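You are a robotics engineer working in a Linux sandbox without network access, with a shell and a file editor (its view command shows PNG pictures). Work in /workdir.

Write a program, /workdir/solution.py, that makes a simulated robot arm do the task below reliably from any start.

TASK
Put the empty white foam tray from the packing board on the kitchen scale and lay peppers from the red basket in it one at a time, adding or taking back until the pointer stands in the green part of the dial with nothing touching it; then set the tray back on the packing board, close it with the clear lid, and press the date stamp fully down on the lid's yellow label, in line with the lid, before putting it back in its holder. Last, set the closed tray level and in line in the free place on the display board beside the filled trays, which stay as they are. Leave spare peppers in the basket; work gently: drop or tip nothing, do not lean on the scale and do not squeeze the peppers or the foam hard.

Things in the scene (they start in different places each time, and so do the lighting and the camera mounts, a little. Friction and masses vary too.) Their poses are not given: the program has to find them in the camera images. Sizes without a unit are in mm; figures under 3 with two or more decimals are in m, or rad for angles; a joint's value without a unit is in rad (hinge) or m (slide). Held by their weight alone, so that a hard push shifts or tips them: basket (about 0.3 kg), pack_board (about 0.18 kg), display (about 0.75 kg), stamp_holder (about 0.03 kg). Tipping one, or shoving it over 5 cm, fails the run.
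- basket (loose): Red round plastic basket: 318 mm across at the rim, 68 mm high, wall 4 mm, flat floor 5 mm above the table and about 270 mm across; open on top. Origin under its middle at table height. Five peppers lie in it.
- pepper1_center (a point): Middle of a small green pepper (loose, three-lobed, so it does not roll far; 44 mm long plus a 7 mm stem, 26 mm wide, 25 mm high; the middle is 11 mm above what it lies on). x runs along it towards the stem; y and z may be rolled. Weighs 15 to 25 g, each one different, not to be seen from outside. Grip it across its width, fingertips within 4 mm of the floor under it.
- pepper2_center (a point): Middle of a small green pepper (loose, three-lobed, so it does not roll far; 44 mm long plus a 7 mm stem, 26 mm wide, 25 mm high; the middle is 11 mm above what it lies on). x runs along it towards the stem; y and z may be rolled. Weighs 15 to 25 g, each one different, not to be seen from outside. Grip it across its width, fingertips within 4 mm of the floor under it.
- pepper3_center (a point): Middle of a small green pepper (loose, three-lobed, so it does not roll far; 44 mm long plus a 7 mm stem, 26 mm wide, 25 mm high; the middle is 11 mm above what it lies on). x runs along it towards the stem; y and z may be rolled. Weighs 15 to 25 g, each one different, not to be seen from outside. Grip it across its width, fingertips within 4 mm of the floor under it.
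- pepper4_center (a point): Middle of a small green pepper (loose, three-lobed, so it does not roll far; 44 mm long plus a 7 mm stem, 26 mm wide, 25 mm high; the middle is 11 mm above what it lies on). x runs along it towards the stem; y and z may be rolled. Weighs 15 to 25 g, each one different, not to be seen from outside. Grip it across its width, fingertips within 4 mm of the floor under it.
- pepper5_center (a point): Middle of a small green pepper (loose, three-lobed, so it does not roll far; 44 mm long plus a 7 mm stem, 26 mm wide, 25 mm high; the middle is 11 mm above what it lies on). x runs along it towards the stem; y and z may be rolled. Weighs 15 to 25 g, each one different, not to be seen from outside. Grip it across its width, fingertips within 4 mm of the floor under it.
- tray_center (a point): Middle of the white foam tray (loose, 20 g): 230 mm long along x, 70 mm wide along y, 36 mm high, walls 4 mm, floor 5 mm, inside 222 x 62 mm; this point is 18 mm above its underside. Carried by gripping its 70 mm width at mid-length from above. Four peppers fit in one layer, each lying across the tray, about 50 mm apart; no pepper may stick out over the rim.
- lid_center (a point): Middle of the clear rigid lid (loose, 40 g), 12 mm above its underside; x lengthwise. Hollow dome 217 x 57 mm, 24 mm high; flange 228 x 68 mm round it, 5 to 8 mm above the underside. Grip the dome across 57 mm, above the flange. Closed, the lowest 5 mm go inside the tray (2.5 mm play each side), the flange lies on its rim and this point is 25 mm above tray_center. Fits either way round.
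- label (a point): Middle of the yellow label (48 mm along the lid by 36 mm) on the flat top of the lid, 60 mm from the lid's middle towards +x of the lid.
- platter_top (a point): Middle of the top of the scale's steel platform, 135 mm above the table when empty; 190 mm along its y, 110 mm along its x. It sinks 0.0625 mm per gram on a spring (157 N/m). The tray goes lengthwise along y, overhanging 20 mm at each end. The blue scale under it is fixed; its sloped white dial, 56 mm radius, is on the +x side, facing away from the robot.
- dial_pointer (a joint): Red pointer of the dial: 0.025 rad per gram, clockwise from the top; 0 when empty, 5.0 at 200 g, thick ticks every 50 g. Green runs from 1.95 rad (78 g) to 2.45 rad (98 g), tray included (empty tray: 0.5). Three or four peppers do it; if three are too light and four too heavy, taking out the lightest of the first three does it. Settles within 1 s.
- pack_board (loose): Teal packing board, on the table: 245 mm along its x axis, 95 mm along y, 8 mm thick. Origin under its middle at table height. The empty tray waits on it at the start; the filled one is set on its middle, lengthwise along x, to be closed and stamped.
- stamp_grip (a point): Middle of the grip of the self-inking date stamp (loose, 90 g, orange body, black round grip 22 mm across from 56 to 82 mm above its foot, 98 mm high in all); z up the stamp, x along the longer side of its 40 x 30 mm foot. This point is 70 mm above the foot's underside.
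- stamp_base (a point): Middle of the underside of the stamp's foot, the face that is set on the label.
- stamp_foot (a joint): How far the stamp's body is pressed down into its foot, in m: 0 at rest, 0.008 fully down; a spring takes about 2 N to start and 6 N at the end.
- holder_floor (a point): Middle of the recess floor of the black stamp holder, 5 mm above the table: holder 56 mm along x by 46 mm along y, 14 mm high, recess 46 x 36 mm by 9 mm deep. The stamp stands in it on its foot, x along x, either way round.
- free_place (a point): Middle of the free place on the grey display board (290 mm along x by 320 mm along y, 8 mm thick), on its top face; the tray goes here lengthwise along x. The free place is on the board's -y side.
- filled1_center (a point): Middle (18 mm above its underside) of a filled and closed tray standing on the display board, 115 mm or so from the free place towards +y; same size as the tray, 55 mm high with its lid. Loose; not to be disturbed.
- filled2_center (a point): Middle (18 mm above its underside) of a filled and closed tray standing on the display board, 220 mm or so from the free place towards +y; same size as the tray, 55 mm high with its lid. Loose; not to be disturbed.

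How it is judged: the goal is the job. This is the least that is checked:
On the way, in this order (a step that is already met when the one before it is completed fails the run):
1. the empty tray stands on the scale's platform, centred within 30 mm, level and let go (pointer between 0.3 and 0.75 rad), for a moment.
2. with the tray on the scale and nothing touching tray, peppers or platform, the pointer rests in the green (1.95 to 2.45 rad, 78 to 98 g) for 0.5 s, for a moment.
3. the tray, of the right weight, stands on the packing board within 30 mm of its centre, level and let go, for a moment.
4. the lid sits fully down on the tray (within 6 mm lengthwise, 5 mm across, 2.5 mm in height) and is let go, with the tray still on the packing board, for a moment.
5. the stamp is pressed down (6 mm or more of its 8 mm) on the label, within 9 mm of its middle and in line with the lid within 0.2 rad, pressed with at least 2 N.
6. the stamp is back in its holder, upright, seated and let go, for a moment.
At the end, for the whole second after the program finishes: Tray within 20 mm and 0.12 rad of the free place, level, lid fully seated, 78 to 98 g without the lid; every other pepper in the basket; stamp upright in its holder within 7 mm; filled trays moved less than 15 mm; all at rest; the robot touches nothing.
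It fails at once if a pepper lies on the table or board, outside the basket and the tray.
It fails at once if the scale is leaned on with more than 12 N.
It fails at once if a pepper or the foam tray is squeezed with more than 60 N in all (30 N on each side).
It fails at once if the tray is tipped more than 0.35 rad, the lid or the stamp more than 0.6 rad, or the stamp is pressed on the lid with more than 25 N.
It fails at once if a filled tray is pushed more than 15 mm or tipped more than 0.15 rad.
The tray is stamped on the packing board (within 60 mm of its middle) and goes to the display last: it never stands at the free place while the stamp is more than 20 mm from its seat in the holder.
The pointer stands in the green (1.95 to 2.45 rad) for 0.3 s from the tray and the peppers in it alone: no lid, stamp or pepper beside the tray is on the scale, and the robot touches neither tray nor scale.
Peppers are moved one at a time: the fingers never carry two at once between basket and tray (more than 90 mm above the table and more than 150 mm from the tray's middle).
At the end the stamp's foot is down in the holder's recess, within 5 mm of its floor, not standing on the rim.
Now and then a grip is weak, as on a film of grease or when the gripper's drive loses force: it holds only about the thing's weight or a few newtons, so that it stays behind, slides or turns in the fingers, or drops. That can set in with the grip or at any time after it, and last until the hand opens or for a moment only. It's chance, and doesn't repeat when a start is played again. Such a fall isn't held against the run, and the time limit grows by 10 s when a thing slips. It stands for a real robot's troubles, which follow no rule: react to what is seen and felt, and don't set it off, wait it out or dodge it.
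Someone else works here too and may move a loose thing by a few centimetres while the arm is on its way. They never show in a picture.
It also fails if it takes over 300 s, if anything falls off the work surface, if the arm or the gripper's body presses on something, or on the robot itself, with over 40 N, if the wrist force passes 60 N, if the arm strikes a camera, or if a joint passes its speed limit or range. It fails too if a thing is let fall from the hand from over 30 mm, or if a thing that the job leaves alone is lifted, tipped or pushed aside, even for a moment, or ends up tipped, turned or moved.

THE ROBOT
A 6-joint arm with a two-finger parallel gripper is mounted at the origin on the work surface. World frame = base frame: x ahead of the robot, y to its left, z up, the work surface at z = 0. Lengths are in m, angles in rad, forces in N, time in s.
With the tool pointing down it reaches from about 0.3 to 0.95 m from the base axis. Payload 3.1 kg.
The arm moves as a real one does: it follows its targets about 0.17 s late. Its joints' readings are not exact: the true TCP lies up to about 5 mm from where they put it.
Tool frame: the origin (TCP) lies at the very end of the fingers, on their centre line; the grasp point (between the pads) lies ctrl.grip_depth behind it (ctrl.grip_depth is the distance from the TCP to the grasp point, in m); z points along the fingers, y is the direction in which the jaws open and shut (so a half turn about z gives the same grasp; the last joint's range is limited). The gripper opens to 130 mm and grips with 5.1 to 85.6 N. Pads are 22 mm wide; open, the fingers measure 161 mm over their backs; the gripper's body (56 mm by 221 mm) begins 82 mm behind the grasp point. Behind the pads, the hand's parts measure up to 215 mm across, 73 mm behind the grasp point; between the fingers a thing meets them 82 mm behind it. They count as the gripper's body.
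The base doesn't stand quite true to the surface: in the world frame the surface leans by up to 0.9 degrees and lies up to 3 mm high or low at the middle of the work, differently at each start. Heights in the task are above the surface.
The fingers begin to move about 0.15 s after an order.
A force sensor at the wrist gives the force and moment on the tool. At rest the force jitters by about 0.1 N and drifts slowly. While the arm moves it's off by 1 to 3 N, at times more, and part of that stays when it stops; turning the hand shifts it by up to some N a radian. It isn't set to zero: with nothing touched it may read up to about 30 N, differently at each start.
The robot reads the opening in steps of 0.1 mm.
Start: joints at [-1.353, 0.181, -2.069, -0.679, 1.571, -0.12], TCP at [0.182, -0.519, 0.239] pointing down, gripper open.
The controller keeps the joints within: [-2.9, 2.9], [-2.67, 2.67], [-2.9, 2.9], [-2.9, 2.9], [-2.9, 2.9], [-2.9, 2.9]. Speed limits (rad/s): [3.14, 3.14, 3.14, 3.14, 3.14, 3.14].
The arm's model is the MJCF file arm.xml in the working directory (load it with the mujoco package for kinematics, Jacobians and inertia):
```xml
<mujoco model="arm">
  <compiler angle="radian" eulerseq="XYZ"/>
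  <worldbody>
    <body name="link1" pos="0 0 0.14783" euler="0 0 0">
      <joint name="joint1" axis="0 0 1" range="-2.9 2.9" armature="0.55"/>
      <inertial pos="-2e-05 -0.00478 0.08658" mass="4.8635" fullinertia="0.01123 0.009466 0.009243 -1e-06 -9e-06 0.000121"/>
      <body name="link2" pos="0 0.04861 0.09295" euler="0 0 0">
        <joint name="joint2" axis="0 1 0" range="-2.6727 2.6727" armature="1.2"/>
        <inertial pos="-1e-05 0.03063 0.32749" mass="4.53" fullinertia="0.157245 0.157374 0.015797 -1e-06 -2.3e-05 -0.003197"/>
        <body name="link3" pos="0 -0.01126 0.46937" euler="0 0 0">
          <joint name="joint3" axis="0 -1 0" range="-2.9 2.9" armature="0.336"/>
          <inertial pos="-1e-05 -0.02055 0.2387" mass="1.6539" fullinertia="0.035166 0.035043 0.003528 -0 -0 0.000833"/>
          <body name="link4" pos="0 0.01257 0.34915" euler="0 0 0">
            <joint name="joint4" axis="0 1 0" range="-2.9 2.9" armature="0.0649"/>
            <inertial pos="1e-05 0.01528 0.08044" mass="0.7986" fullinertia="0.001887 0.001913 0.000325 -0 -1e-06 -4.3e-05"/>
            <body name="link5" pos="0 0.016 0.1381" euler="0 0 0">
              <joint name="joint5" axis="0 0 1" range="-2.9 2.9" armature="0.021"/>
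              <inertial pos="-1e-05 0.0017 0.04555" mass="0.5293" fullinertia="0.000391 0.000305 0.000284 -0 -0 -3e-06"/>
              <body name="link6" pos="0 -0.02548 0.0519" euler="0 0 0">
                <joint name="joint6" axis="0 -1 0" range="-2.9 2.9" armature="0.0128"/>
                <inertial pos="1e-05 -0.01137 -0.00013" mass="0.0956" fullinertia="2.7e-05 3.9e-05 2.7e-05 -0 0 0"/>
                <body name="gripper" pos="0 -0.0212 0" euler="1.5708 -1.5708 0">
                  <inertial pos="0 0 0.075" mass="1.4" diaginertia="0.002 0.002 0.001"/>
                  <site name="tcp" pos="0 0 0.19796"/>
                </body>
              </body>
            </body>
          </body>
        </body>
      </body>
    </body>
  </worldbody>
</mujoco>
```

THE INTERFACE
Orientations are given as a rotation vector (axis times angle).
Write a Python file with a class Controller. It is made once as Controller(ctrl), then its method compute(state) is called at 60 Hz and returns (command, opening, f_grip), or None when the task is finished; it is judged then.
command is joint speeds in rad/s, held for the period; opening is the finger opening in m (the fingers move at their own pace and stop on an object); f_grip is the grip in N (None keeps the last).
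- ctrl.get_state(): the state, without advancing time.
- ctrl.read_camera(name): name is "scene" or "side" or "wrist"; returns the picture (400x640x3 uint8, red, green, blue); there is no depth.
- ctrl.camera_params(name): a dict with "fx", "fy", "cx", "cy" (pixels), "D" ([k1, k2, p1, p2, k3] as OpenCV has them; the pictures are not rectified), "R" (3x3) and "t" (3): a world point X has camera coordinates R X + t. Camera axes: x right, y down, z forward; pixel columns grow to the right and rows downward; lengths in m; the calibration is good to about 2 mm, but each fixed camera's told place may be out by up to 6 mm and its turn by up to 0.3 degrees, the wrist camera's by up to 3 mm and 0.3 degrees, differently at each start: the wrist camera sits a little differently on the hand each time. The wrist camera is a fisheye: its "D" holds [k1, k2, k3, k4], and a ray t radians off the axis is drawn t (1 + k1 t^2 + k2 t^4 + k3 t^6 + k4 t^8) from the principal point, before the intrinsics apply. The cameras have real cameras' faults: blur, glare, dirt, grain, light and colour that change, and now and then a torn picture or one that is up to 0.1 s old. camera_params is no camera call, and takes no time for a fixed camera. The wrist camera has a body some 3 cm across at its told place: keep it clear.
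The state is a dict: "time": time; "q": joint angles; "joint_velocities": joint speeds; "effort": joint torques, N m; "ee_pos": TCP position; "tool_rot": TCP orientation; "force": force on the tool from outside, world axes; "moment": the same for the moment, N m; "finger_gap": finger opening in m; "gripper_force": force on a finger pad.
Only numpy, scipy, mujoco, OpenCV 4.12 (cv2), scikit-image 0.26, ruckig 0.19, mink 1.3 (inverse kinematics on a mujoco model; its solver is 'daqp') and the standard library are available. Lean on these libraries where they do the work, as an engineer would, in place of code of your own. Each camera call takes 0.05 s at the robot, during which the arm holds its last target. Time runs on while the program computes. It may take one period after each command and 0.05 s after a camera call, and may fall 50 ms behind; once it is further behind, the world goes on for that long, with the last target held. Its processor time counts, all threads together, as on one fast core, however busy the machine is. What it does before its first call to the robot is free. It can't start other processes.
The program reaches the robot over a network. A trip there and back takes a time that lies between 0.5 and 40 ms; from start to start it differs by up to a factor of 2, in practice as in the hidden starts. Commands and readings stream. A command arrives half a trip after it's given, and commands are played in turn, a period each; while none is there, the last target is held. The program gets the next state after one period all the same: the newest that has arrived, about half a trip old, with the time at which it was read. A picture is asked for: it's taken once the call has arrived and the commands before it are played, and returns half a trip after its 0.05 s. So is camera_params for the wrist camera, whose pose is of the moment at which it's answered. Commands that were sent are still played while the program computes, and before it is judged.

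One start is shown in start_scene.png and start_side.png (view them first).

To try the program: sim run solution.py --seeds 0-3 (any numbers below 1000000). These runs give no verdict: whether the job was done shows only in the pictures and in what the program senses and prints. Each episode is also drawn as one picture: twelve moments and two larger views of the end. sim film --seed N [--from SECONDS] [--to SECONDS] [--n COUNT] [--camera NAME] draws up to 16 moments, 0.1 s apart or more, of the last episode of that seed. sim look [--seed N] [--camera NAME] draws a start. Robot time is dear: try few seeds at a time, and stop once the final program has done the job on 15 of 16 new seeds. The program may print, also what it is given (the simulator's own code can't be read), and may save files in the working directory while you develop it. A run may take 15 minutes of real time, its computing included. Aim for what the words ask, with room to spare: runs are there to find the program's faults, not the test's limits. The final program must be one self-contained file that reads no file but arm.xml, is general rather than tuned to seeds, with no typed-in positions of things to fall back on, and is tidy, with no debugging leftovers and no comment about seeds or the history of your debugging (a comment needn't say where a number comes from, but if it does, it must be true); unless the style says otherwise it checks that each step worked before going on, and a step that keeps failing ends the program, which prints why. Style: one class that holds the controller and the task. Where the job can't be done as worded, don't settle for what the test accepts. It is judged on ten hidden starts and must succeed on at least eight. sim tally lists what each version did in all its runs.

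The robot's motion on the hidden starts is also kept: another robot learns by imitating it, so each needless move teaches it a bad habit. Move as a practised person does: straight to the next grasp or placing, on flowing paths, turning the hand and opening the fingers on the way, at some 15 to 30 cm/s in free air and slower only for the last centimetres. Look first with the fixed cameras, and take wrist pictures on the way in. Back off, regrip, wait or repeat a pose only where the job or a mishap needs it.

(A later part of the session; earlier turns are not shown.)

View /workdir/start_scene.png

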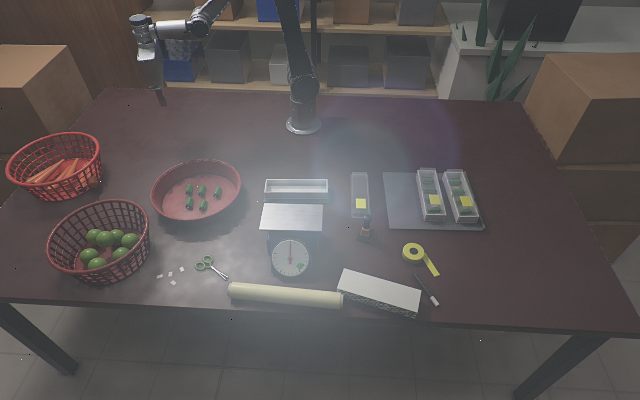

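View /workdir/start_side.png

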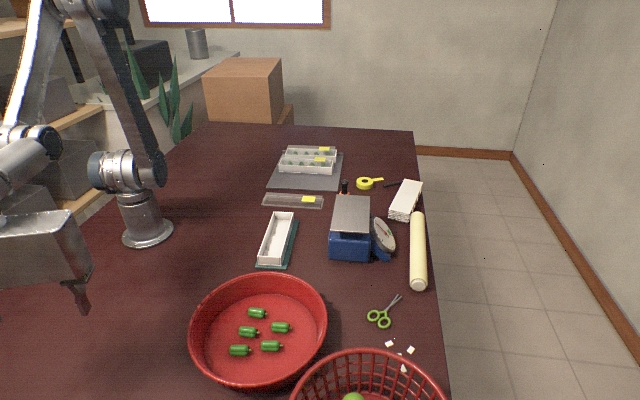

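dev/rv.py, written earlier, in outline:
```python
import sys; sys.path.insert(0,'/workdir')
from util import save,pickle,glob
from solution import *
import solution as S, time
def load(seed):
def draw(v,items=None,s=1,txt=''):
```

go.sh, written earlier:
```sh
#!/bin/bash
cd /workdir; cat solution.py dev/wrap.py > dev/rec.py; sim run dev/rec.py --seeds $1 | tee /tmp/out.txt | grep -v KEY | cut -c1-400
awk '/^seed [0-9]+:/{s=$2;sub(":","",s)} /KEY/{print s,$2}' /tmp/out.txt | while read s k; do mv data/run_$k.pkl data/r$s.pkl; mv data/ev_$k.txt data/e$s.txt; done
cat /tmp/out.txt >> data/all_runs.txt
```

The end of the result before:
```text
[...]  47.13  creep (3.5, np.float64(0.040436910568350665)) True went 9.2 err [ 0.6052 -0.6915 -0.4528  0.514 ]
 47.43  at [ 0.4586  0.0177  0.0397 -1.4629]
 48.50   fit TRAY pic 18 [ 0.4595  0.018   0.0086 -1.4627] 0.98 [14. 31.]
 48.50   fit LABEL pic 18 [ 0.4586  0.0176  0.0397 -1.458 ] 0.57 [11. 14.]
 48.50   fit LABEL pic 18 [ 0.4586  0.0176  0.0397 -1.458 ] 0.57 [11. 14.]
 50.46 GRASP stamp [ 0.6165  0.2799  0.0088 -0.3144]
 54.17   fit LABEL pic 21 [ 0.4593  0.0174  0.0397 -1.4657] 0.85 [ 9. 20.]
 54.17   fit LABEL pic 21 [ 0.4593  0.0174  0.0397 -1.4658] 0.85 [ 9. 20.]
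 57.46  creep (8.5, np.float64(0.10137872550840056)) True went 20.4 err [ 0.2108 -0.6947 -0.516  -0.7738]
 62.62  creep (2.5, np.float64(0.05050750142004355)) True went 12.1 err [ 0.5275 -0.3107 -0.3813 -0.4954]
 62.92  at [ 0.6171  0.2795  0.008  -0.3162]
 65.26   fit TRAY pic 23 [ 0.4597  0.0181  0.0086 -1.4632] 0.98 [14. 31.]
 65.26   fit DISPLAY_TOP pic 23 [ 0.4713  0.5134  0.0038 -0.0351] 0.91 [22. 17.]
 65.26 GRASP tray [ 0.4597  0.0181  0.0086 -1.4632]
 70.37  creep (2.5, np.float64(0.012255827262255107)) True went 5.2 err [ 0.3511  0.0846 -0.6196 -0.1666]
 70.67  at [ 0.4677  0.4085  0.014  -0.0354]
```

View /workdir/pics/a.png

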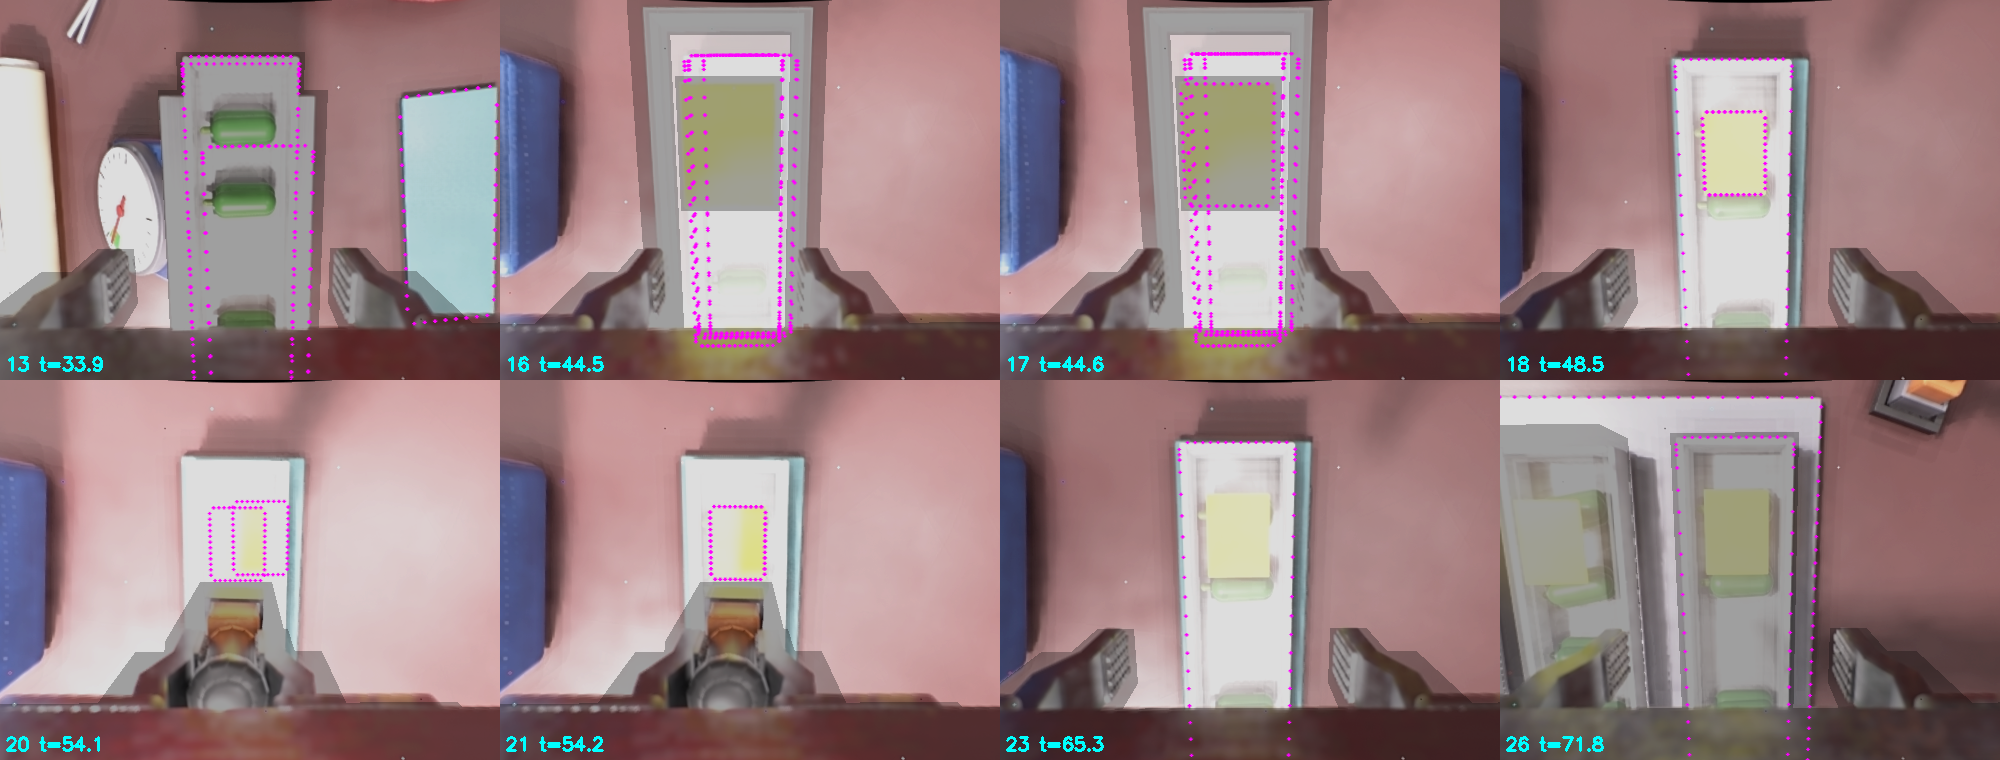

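```bash
cd /workdir; sim run solution.py --seeds 26-29; cat > dev/ends.py <<'E'
import cv2,glob,sys,os,numpy as np
o=[]
for s in sys.argv[1:]:
    f=max(glob.glob(f'/workdir/pics/film_*_{s}.png'),key=os.path.getmtime); im=cv2.imread(f)[675:]
    t=np.hstack([im[30:430,80:560],im[50:450,680:1100]]).copy(); cv2.putText(t,s,(5,390),0,1,(0,255,255),2); o.append(t)
o+=[o[0]*0]*(len(o)%2)
cv2.imwrite('/workdir/pics/a.png',np.vstack([np.hstack(o[i:i+2]) for i in range(0,len(o),2)]))
E
python dev/ends.py 26 27 28 29
```

View /workdir/pics/a.png

```text
seed 26: ran (72.04 s, 0.42 s of it while the program computed)
  peaks (forces smoothed over 0.04 s; joint_speed as a share of its limit): {'wrist_N': 14.42, 'joint_speed': 0.49}
  printed:
    Done: 3 peppers, 86.6 g, closed, stamped and on display.
seed 27: ran (90.42 s, 0.41 s of it while the program computed)
  peaks (forces smoothed over 0.04 s; joint_speed as a share of its limit): {'wrist_N': 11.43, 'joint_speed': 0.49}; upsets: ['lid was moved 32 mm at 4.7 s']
  printed:
    Done: 3 peppers, 82.3 g, closed, stamped and on display.
seed 28: ran (90.64 s, 0.41 s of it while the program computed)
  peaks (forces smoothed over 0.04 s; joint_speed as a share of its limit): {'wrist_N': 12.95, 'joint_speed': 0.49}
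  printed:
    71.4 s, stamping the label: the label is hard to see, going by where it was left
    Done: 3 peppers, 81.6 g, closed, stamped and on display.
seed 29: ran (94.8 s, 0.38 s of it while the program computed)
  peaks (forces smoothed over 0.04 s; joint_speed as a share of its limit): {'wrist_N': 13.09, 'joint_speed': 0.49}
  printed:
    43.1 s, weighing out the peppers: the pepper slipped from the fingers
    Done: 3 peppers, 82.5 g, closed, stamped and on display.
seed 26 drawn, picture: /workdir/pics/film_48_26.png
seed 27 drawn, picture: /workdir/pics/film_48_27.png
seed 28 drawn, picture: /workdir/pics/film_48_28.png
seed 29 drawn, picture: /workdir/pics/film_48_29.png
4 run
```

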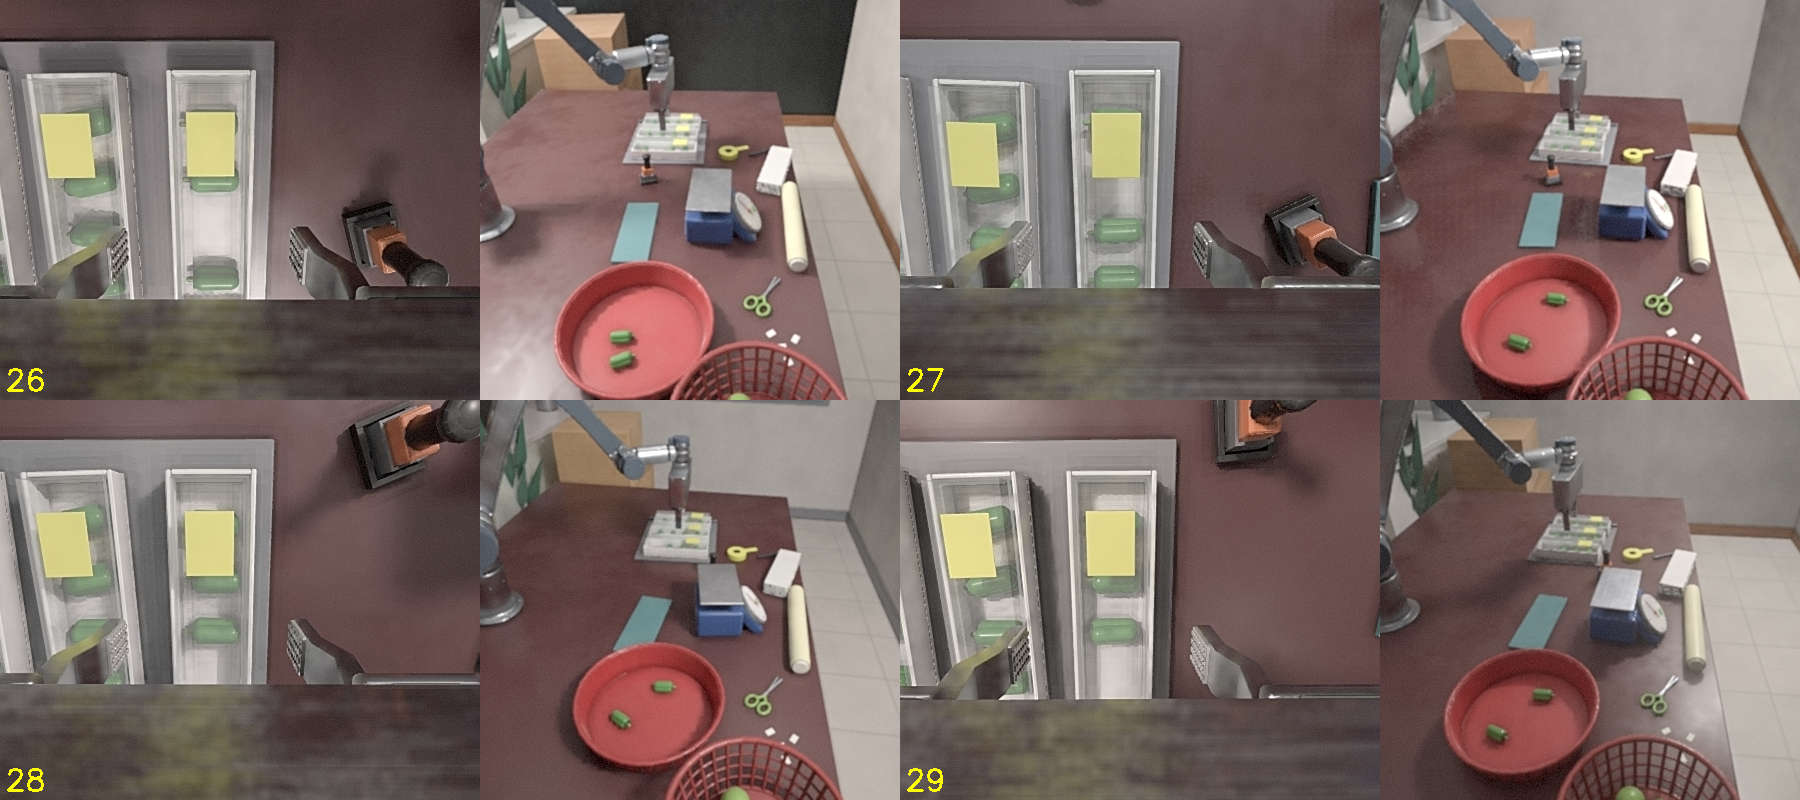

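```bash
cd /workdir; sim run solution.py --seeds 30-33 | grep -v drawn; python dev/ends.py 30 31 32 33
```

View /workdir/pics/a.png

```text
seed 30: ran (72.53 s, 0.42 s of it while the program computed)
  peaks (forces smoothed over 0.04 s; joint_speed as a share of its limit): {'wrist_N': 13.1, 'joint_speed': 0.55}
  printed:
    54.0 s, stamping the label: the label is hard to see, going by where it was left
    Done: 3 peppers, 81.9 g, closed, stamped and on display.
seed 31: ran (72.74 s, 0.52 s of it while the program computed)
  peaks (forces smoothed over 0.04 s; joint_speed as a share of its limit): {'wrist_N': 13.53, 'joint_speed': 0.52}; upsets: ['lid was moved 18 mm at 4.7 s']
  printed:
    Done: 3 peppers, 83.4 g, closed, stamped and on display.
seed 32: ran (71.74 s, 0.42 s of it while the program computed)
  peaks (forces smoothed over 0.04 s; joint_speed as a share of its limit): {'wrist_N': 14.85, 'joint_speed': 0.48}
  printed:
    Done: 3 peppers, 83.0 g, closed, stamped and on display.
seed 33: ran (72.91 s, 0.47 s of it while the program computed)
  peaks (forces smoothed over 0.04 s; joint_speed as a share of its limit): {'wrist_N': 15.5, 'joint_speed': 0.48}; upsets: ['lid was moved 18 mm at 38.9 s']
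  printed:
    Done: 3 peppers, 84.9 g, closed, stamped and on display.
4 run
```

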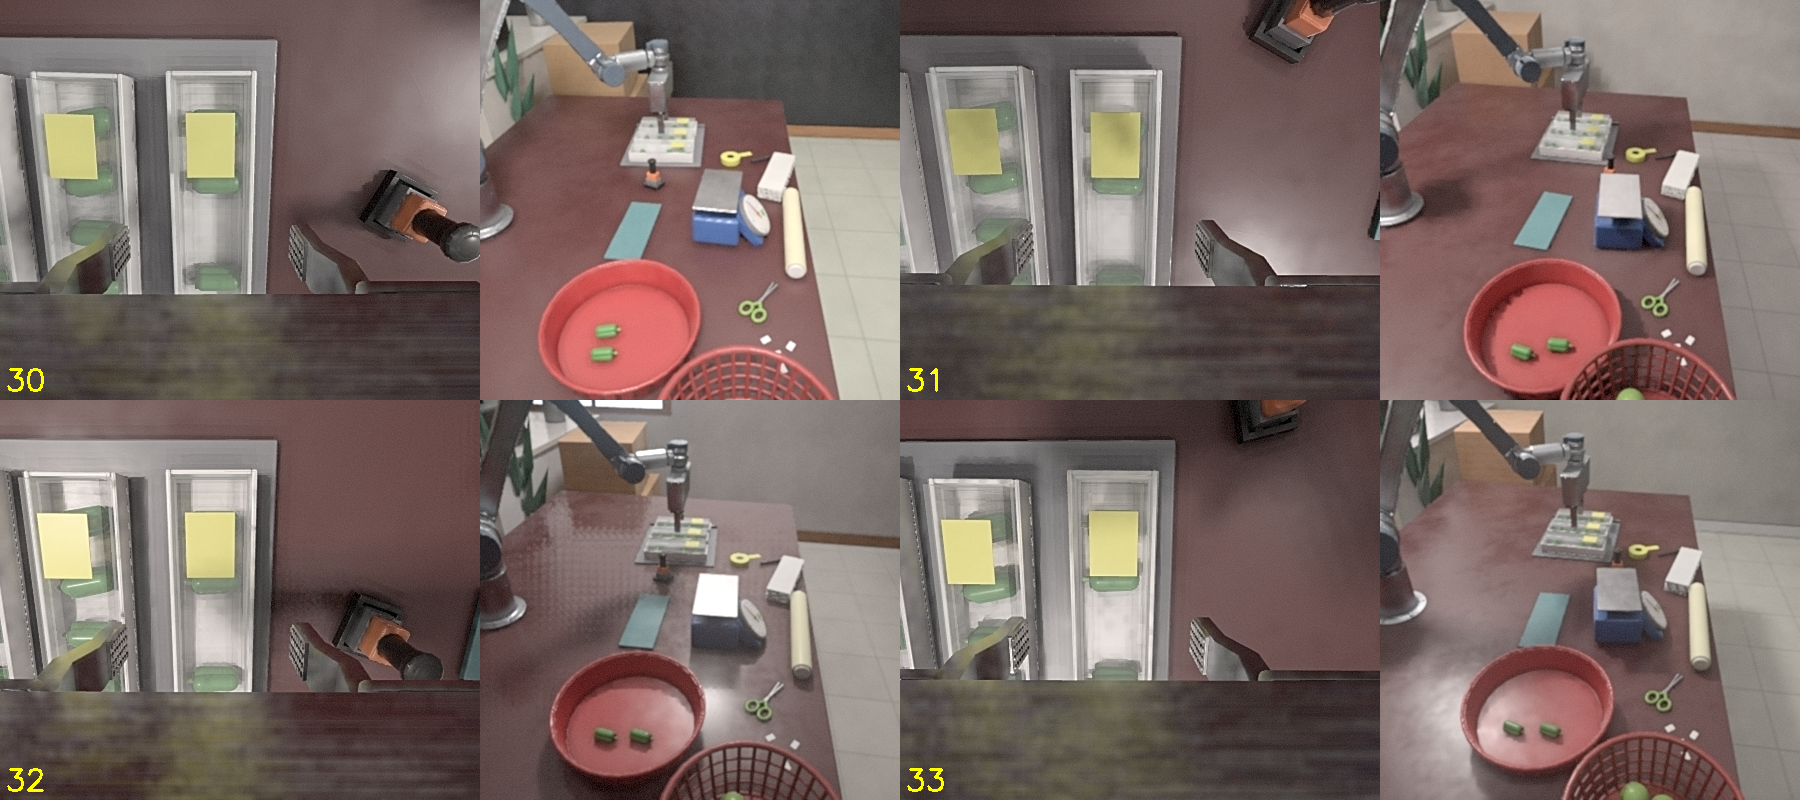

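```bash
cd /workdir; sim run solution.py --seeds 34-37 | grep -v drawn; python dev/ends.py 34 35 36 37
```

View /workdir/pics/a.png

```text
seed 34: ran (80.83 s, 0.42 s of it while the program computed)
  peaks (forces smoothed over 0.04 s; joint_speed as a share of its limit): {'wrist_N': 14.01, 'joint_speed': 0.52}
  printed:
    Done: 4 peppers, 91.6 g, closed, stamped and on display.
seed 35: ran (72.88 s, 0.43 s of it while the program computed)
  peaks (forces smoothed over 0.04 s; joint_speed as a share of its limit): {'wrist_N': 14.17, 'joint_speed': 0.54}; upsets: ['lid was moved 22 mm at 3.5 s']
  printed:
    Done: 3 peppers, 79.4 g, closed, stamped and on display.
seed 36: ran (96.21 s, 0.47 s of it while the program computed)
  peaks (forces smoothed over 0.04 s; joint_speed as a share of its limit): {'wrist_N': 15.12, 'joint_speed': 0.49}
  printed:
    69.6 s, stamping the label: the stamp is not to be seen
    Done: 3 peppers, 86.1 g, closed, stamped and on display.
seed 37: ran (60.21 s, 0.73 s of it while the program computed)
  peaks (forces smoothed over 0.04 s; joint_speed as a share of its limit): {'wrist_N': 10.6, 'joint_speed': 0.56}
  printed:
    43.7 s, closing the tray: the lid is not to be seen
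    47.4 s, closing the tray: the lid is not to be seen
    51.1 s, closing the tray: the lid is not to be seen
    54.9 s, closing the tray: the lid is not to be seen
    58.6 s, closing the tray: the lid is not to be seen
    Stopped: closing the tray failed 5 times.
4 run
```

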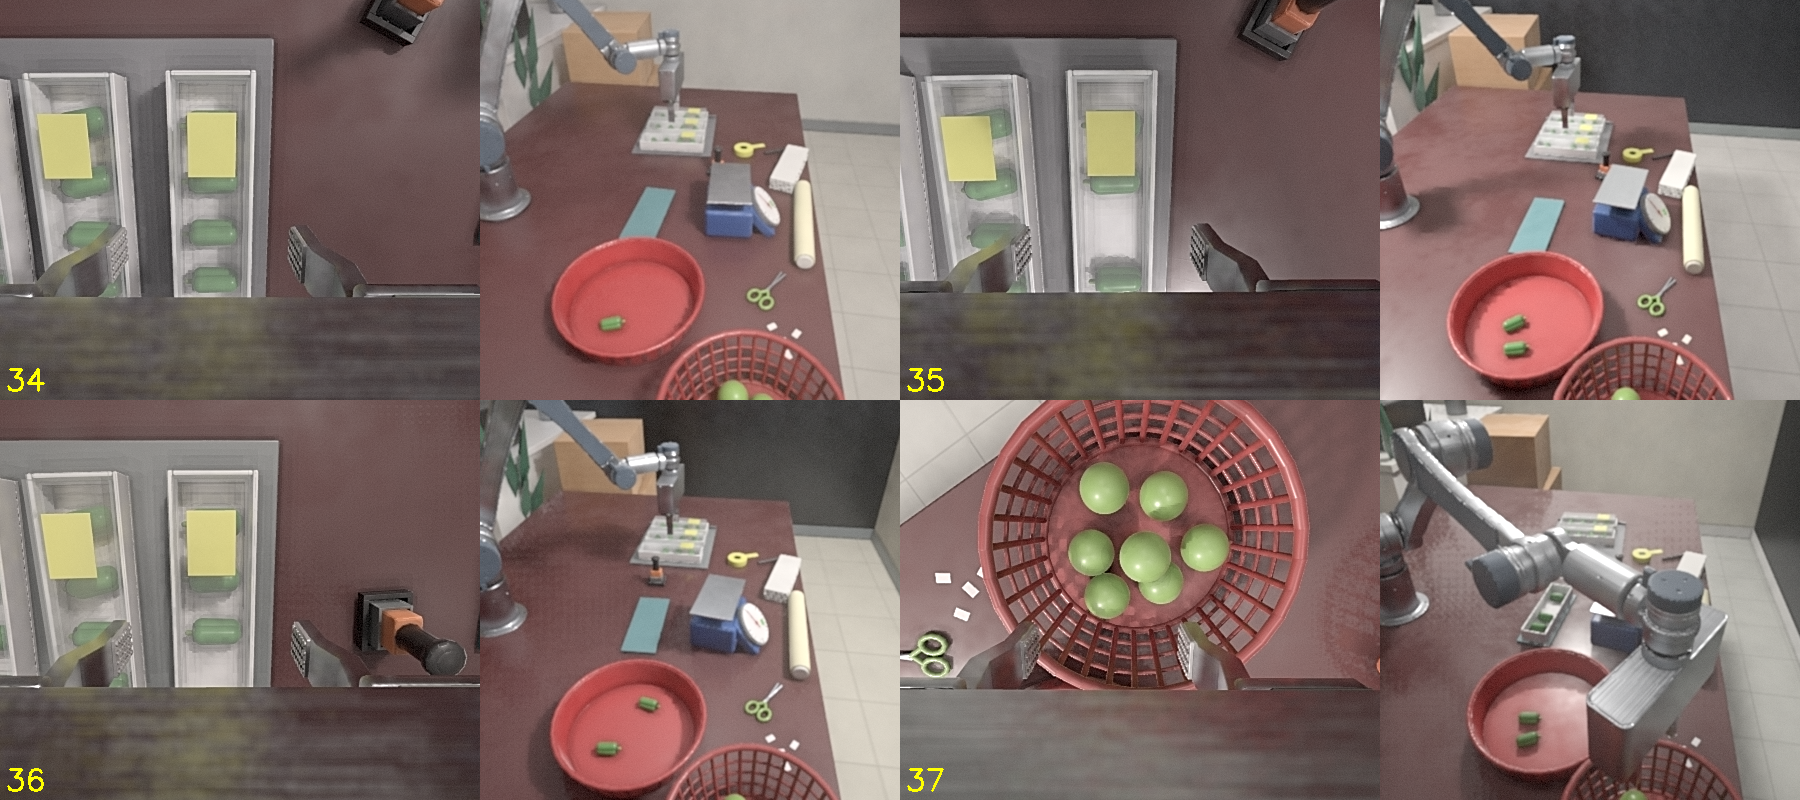

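```bash
cd /workdir; mkdir -p data/sv; cat solution.py > dev/probe_sv.py; cat >> dev/probe_sv.py <<'E'
import pickle
class Controller(Controller):
    def run(s):
        yield
        vs=s.fixed_views(3); k=int(abs(s.lenses['scene'].t[0])*1e6); print('KEY',k)
        pickle.dump([dict(image=v.image.astype(np.uint8),free=v.free,K=v.K,R=v.R,t=v.t) for v in vs],open('data/sv/k%d.pkl'%k,'wb'))
E
sim run dev/probe_sv.py --seeds 26-37 > /tmp/o.txt; awk '/^seed [0-9]+:/{s=$2;sub(":","",s)} /KEY/{print s,$2}' /tmp/o.txt | while read s k; do mv data/sv/k$k.pkl data/sv/s$s.pkl; done; ls data/sv; head -3 /tmp/o.txt
cd dev; ./go.sh 36; grep -E "KNOB|STAMP_FROM" ../data/e36.txt
cat > t24.py <<'E'
from rv import *
import os
def views(s):
    f=f'/workdir/data/sv/s{s}.pkl'
    if not os.path.exists(f):
        p,_=load(s); pickle.dump([dict(image=v.image.astype(np.uint8),free=v.bare.free,K=v.K,R=v.R,t=v.t) for v in p[:2]],open(f,'wb'))
    return [SimpleNamespace(**{**d,'image':np.float32(d['image']),'name':'x'}) for d in pickle.load(open(f,'rb'))]
SE=list(range(0,21))+list(range(24,38))
if __name__=='__main__':
  _s=S.search
  for s in SE:
    o=[]
    def se(*a,**k):
        r=_s(*a,**k); o.append('(%.2f %5.2f %5.2f|%.2f)'%(*r[0][[0,1,3]],r[1])); return r
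    S.search=se
    c=Controller.__new__(Controller); c.aim=pose(yaw=-1.2); c.fixed_views=lambda n:views(s); t=time.process_time()
    try: list(c.survey())
    except RuntimeError as e: o.append(str(e))
    print('%2d'%s,*o,'%.2fs'%(time.process_time()-t))
  save('a',np.vstack([np.hstack([v.image for v in views(s)]) for s in (36,37)]).astype(np.uint8))
E
python t24.py
```

View /workdir/pics/a.png

```text
s26.pkl
s27.pkl
s28.pkl
s29.pkl
s30.pkl
s31.pkl
s32.pkl
s33.pkl
s34.pkl
s35.pkl
s36.pkl
s37.pkl
seed 26: ran (1.67 s)
  peaks (forces smoothed over 0.04 s; joint_speed as a share of its limit): {'wrist_N': 0.36, 'joint_speed': 0.04}
  printed:
seed 36: ran (103.73 s, 0.5 s of it while the program computed)
  peaks (forces smoothed over 0.04 s; joint_speed as a share of its limit): {'wrist_N': 16.0, 'joint_speed': 0.49}
  printed:
    70.0 s, stamping the label: the stamp is not to be seen
    73.7 s, stamping the label: the stamp is not to be seen
    77.4 s, stamping the label: the stamp is not to be seen
    Done: 3 peppers, 86.2 g, closed, stamped and on display.
seed 36 drawn, picture: /workdir/pics/film_69_36.png
1 run
  0.03   search STAMP_FROM_AFAR [0.55   0.2428 0.005  0.    ] -> [0.43   0.2628 0.005  0.    ] 2.82
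 67.85   search KNOB [0.43   0.2628 0.0092 0.    ] -> [0.397  0.2148 0.0092 0.    ] 0.90
 67.85   fit KNOB pic 25 [0.397  0.2148 0.0092 0.    ] 0.00 [0. 0.]
 67.93   search KNOB [0.43   0.2628 0.0092 0.    ] -> [0.397  0.2163 0.0092 0.    ] 0.90
 67.93   fit KNOB pic 26 [0.397  0.2163 0.0092 0.    ] 0.00 [0. 0.]
 68.94   search KNOB [0.43   0.2628 0.0092 0.    ] -> [0.406  0.2073 0.0092 0.    ] 0.90
 68.94   fit KNOB pic 27 [0.406  0.2073 0.0092 0.    ] 0.00 [0. 0.]
 69.97   search KNOB [0.43   0.2628 0.0092 0.    ] -> [0.4375 0.2553 0.0092 0.    ] 0.66
 69.97   fit KNOB pic 28 [ 0.4379  0.2562  0.0093 -0.0347] 0.38 [5. 7.]
 71.54   search KNOB [0.43   0.2628 0.0092 0.    ] -> [0.3955 0.2163 0.0092 0.    ] 0.90
 71.54   fit KNOB pic 29 [0.3955 0.2163 0.0092 0.    ] 0.00 [0. 0.]
 71.62   search KNOB [0.43   0.2628 0.0092 0.    ] -> [0.3955 0.2163 0.0092 0.    ] 0.90
 71.62   fit KNOB pic 30 [0.3955 0.2163 0.0092 0.    ] 0.00 [0. 0.]
 72.64   search KNOB [0.43   0.2628 0.0092 0.    ] -> [0.4075 0.2073 0.0092 0.    ] 0.90
 72.64   fit KNOB pic 31 [0.4075 0.2073 0.0092 0.    ] 0.00 [0. 0.]
 73.67   search KNOB [0.43   0.2628 0.0092 0.    ] -> [0.4375 0.2553 0.0092 0.    ] 0.66
 73.67   fit KNOB pic 32 [ 0.4385  0.2563  0.0093 -0.0055] 0.47 [6. 9.]
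 75.24   search KNOB [0.43   0.2628 0.0092 0.    ] -> [0.3955 0.2163 0.0092 0.    ] 0.90
 75.24   fit KNOB pic 33 [0.3955 0.2163 0.0092 0.    ] 0.00 [0. 0.]
 75.33   search KNOB [0.43   0.2628 0.0092 0.    ] -> [0.3955 0.2163 0.0092 0.    ] 0.90
 75.33   fit KNOB pic 34 [0.3955 0.2163 0.0092 0.    ] 0.00 [0. 0.]
 76.34   search KNOB [0.43   0.2628 0.0092 0.    ] -> [0.4075 0.2073 0.0092 0.    ] 0.90
 76.34   fit KNOB pic 35 [0.4075 0.2073 0.0092 0.    ] 0.00 [0. 0.]
 77.37   search KNOB [0.43   0.2628 0.0092 0.    ] -> [0.4375 0.2553 0.0092 0.    ] 0.65
 77.37   fit KNOB pic 36 [ 0.4375  0.2563  0.0092 -0.0041] 0.50 [ 6. 10.]
 78.94   search KNOB [0.43   0.2628 0.0092 0.    ] -> [0.3955 0.2163 0.0092 0.    ] 0.89
 78.94   fit KNOB pic 37 [0.3955 0.2163 0.0092 0.    ] 0.00 [0. 0.]
 79.02   search KNOB [0.43   0.2628 0.0092 0.    ] -> [0.3955 0.2163 0.0092 0.    ] 0.90
 79.02   fit KNOB pic 38 [0.3955 0.2163 0.0092 0.    ] 0.00 [0. 0.]
 80.03   search KNOB [0.43   0.2628 0.0092 0.    ] -> [0.4075 0.2073 0.0092 0.    ] 0.90
 80.03   fit KNOB pic 39 [0.4075 0.2073 0.0092 0.    ] 0.00 [0. 0.]
 81.06   search KNOB [0.43   0.2628 0.0092 0.    ] -> [0.433  0.2538 0.0092 0.    ] 0.62
 81.06   fit KNOB pic 40 [0.4337 0.2532 0.0091 0.177 ] 0.88 [13. 15.]
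 0 (0.68  0.04  0.03|1.44) (0.53 -0.34  0.00|1.66) (0.45  0.52  0.01|0.86) (0.44  0.01 -1.41|1.17) (0.44  0.25 -0.02|1.08) (0.61  0.26  0.00|2.83) 1.40s
 1 (0.67  0.01  0.27|1.49) (0.53 -0.30  0.00|1.75) (0.47  0.50  0.05|0.97) (0.45 -0.01 -1.49|1.72) (0.63  0.26  0.06|1.21) (0.44  0.23  0.00|3.53) 1.39s
 2 (0.67  0.03 -0.13|1.52) (0.52 -0.34  0.00|1.64) (0.44  0.51  0.01|1.09) (0.45  0.04 -1.49|1.45) (0.46  0.26 -0.02|1.32) (0.63  0.27  0.00|3.14) 1.36s
 3 (0.65  0.02 -0.13|1.38) (0.51 -0.34  0.00|1.67) (0.48  0.49  0.01|1.05) (0.45  0.03 -1.57|1.60) (0.46  0.26  0.06|1.29) (0.62  0.27  0.00|2.91) 1.30s
 4 (0.66  0.04 -0.13|1.02) (0.54 -0.32  0.00|1.65) (0.47  0.52  0.01|1.13) (0.44  0.02 -1.49|1.05) (0.61  0.27  0.06|1.12) (0.43  0.24  0.00|2.60) 1.15s
 5 (0.68  0.04  0.11|1.58) (0.54 -0.31  0.00|1.58) (0.44  0.50 -0.03|0.87) (0.44  0.01  1.47|1.43) (0.44  0.25 -0.02|1.08) (0.62  0.27  0.00|3.64) 1.12s
 6 (0.66  0.02 -0.05|1.32) (0.53 -0.34  0.00|1.66) (0.43  0.52  0.05|1.18) (0.45  0.02 -1.49|1.24) (0.46  0.24 -0.02|0.74) (0.64  0.25  0.00|2.17) 1.22s
 7 (0.66  0.04  0.03|1.53) (0.53 -0.30  0.00|1.76) (0.45  0.52 -0.03|1.21) (0.45  0.01  1.39|1.43) (0.45  0.24  0.06|1.52) (0.62  0.28  0.00|2.30) 1.13s
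 8 (0.67  0.02  0.03|1.40) (0.52 -0.30  0.00|1.55) (0.46  0.50  0.01|1.03) (0.45 -0.01 -1.57|1.52) (0.62  0.26  0.14|1.25) (0.43  0.28  0.00|2.94) 1.21s
 9 (0.68  0.02 -0.13|1.34) (0.54 -0.33  0.00|1.69) (0.44  0.52 -0.03|1.06) (0.45  0.02 -1.41|1.27) (0.63  0.25  0.06|1.65) (0.42  0.25  0.00|2.68) 1.31s
10 (0.66  0.03  0.11|1.28) (0.55 -0.33  0.00|1.56) (0.45  0.52 -0.03|0.96) (0.45  0.01 -1.57|1.19) (0.62  0.26  0.06|1.51) (0.43  0.27  0.00|2.15) 1.11s
11 (0.65  0.03 -0.21|1.41) (0.50 -0.33  0.00|1.74) (0.43  0.50 -0.03|1.06) (0.45  0.00 -1.57|1.21) (0.62  0.26 -0.02|1.72) (0.45  0.24  0.00|2.84) 1.22s
12 (0.68  0.01  0.11|1.41) (0.51 -0.30  0.00|1.80) (0.46  0.51  0.01|0.95) (0.46  0.03  1.39|1.35) (0.64  0.28 -0.10|1.56) (0.43  0.25  0.00|1.96) 1.13s
13 (0.67  0.04 -0.13|1.45) (0.54 -0.31  0.00|1.76) (0.45  0.53  0.05|1.06) (0.44  0.02  1.55|1.62) (0.62  0.25  0.06|1.39) (0.45  0.27  0.00|2.82) 1.32s
14 (0.68  0.01  0.19|1.55) (0.54 -0.33  0.00|1.69) (0.47  0.52  0.01|0.96) (0.45  0.04 -1.41|1.84) (0.45  0.24 -0.10|1.44) (0.63  0.28  0.00|2.41) 1.46s
15 (0.67  0.01 -0.05|1.43) (0.54 -0.30  0.00|1.58) (0.47  0.51  0.05|1.27) (0.46 -0.01  1.47|1.38) (0.44  0.26  0.06|1.43) (0.62  0.27  0.00|2.13) 1.08s
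16 (0.68  0.02  0.03|1.35) (0.53 -0.32  0.00|1.73) (0.45  0.49  0.05|1.03) (0.44  0.02 -1.41|1.53) (0.46  0.26 -0.02|1.38) (0.63  0.27  0.00|1.92) 1.28s
17 (0.66  0.00  0.19|1.08) (0.55 -0.34  0.00|1.55) (0.44  0.52  0.05|0.96) (0.45  0.04  1.47|1.05) (0.45  0.25 -0.02|0.98) (0.62  0.28  0.00|2.77) 1.56s
18 (0.66  0.03  0.03|1.25) (0.52 -0.31  0.00|1.63) (0.44  0.51 -0.07|1.06) (0.45  0.04 -1.57|1.38) (0.43  0.27 -0.10|0.89) (0.62  0.27  0.00|2.01) 1.19s
19 (0.66  0.04  0.03|1.43) (0.52 -0.31  0.00|1.75) (0.43  0.50 -0.03|1.13) (0.45 -0.01 -1.41|1.63) (0.61  0.27  0.06|1.52) (0.45  0.25  0.00|3.01) 1.25s
20 (0.66  0.04 -0.13|1.36) (0.51 -0.33  0.00|1.71) (0.44  0.51 -0.03|1.00) (0.44  0.00 -1.49|1.67) (0.61  0.26  0.06|1.71) (0.43  0.25  0.00|3.08) 1.34s
24 (0.68 -0.01  0.03|1.30) (0.51 -0.34  0.00|1.58) (0.47  0.50 -0.03|1.13) (0.45  0.02 -1.57|1.47) (0.43  0.27 -0.10|1.32) (0.61  0.27  0.00|2.70) 1.35s
25 (0.67  0.00 -0.05|1.45) (0.50 -0.35  0.00|1.72) (0.44  0.51 -0.03|1.17) (0.45  0.02 -1.49|1.37) (0.63  0.27 -0.02|1.63) (0.43  0.28  0.00|2.36) 1.05s
26 (0.66  0.02  0.03|1.34) (0.53 -0.34  0.00|1.63) (0.47  0.50  0.01|0.92) (0.45  0.00 -1.49|1.45) (0.64  0.27 -0.10|0.62) (0.44  0.25  0.00|3.57) 1.04s
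27 (0.68  0.04  0.03|1.29) (0.53 -0.33  0.00|1.55) (0.48  0.52 -0.03|1.06) (0.46  0.04 -1.49|1.17) (0.62  0.27 -0.02|0.93) (0.44  0.24  0.00|2.27) 1.01s
28 (0.66  0.05  0.19|1.53) (0.54 -0.30  0.00|1.78) (0.47  0.50  0.09|1.15) (0.45  0.00 -1.57|1.66) (0.44  0.25 -0.02|1.42) (0.62  0.27  0.00|3.02) 0.95s
29 (0.67  0.02 -0.05|1.22) (0.50 -0.32  0.00|1.69) (0.48  0.50 -0.07|1.05) (0.44  0.02  1.47|1.49) (0.43  0.27  0.06|1.37) (0.62  0.28  0.00|1.00) 0.93s
30 (0.68  0.04 -0.05|1.53) (0.51 -0.33  0.00|1.81) (0.45  0.52  0.05|1.04) (0.45  0.01  1.47|1.78) (0.63  0.27  0.14|1.69) (0.46  0.24  0.00|2.79) 1.07s
31 (0.66  0.00  0.11|1.47) (0.54 -0.35  0.00|1.61) (0.46  0.50  0.01|0.96) (0.44  0.02  1.47|1.63) (0.44  0.26 -0.02|1.34) (0.61  0.25  0.00|2.24) 1.12s
32 (0.65  0.01  0.03|1.38) (0.50 -0.32  0.00|1.74) (0.45  0.53  0.05|0.99) (0.44  0.04 -1.49|1.12) (0.62  0.26 -0.10|1.23) (0.45  0.26  0.00|2.88) 1.23s
33 (0.65  0.01  0.11|1.66) (0.52 -0.32  0.00|1.69) (0.47  0.50 -0.03|0.99) (0.45  0.01 -1.49|1.81) (0.44  0.26 -0.02|1.21) (0.64  0.27  0.00|3.07) 1.19s
34 (0.68  0.02  0.11|1.58) (0.50 -0.31  0.00|1.81) (0.44  0.52  0.05|1.22) (0.45  0.02 -1.57|1.83) (0.46  0.23  0.06|1.46) (0.63  0.26  0.00|2.69) 1.06s
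35 (0.68  0.04 -0.21|1.29) (0.51 -0.33  0.00|1.73) (0.45  0.51 -0.03|1.12) (0.45 -0.01 -1.57|1.48) (0.43  0.23  0.06|1.04) (0.61  0.27  0.00|2.24) 1.02s
36 (0.66  0.02 -0.21|1.48) (0.50 -0.32  0.00|1.82) (0.45  0.52 -0.03|1.18) (0.44  0.04 -1.49|1.87) (0.61  0.28 -0.10|1.73) (0.43  0.26  0.00|2.82) 1.29s
37 (0.66  0.00 -0.13|1.16) (0.53 -0.32  0.00|1.67) (0.68 -0.63  0.21|0.83) (0.45  0.03  1.47|1.08) (0.77 -0.54 -0.66|1.01) (0.45 -0.75  0.00|1.63) 2.02s
```

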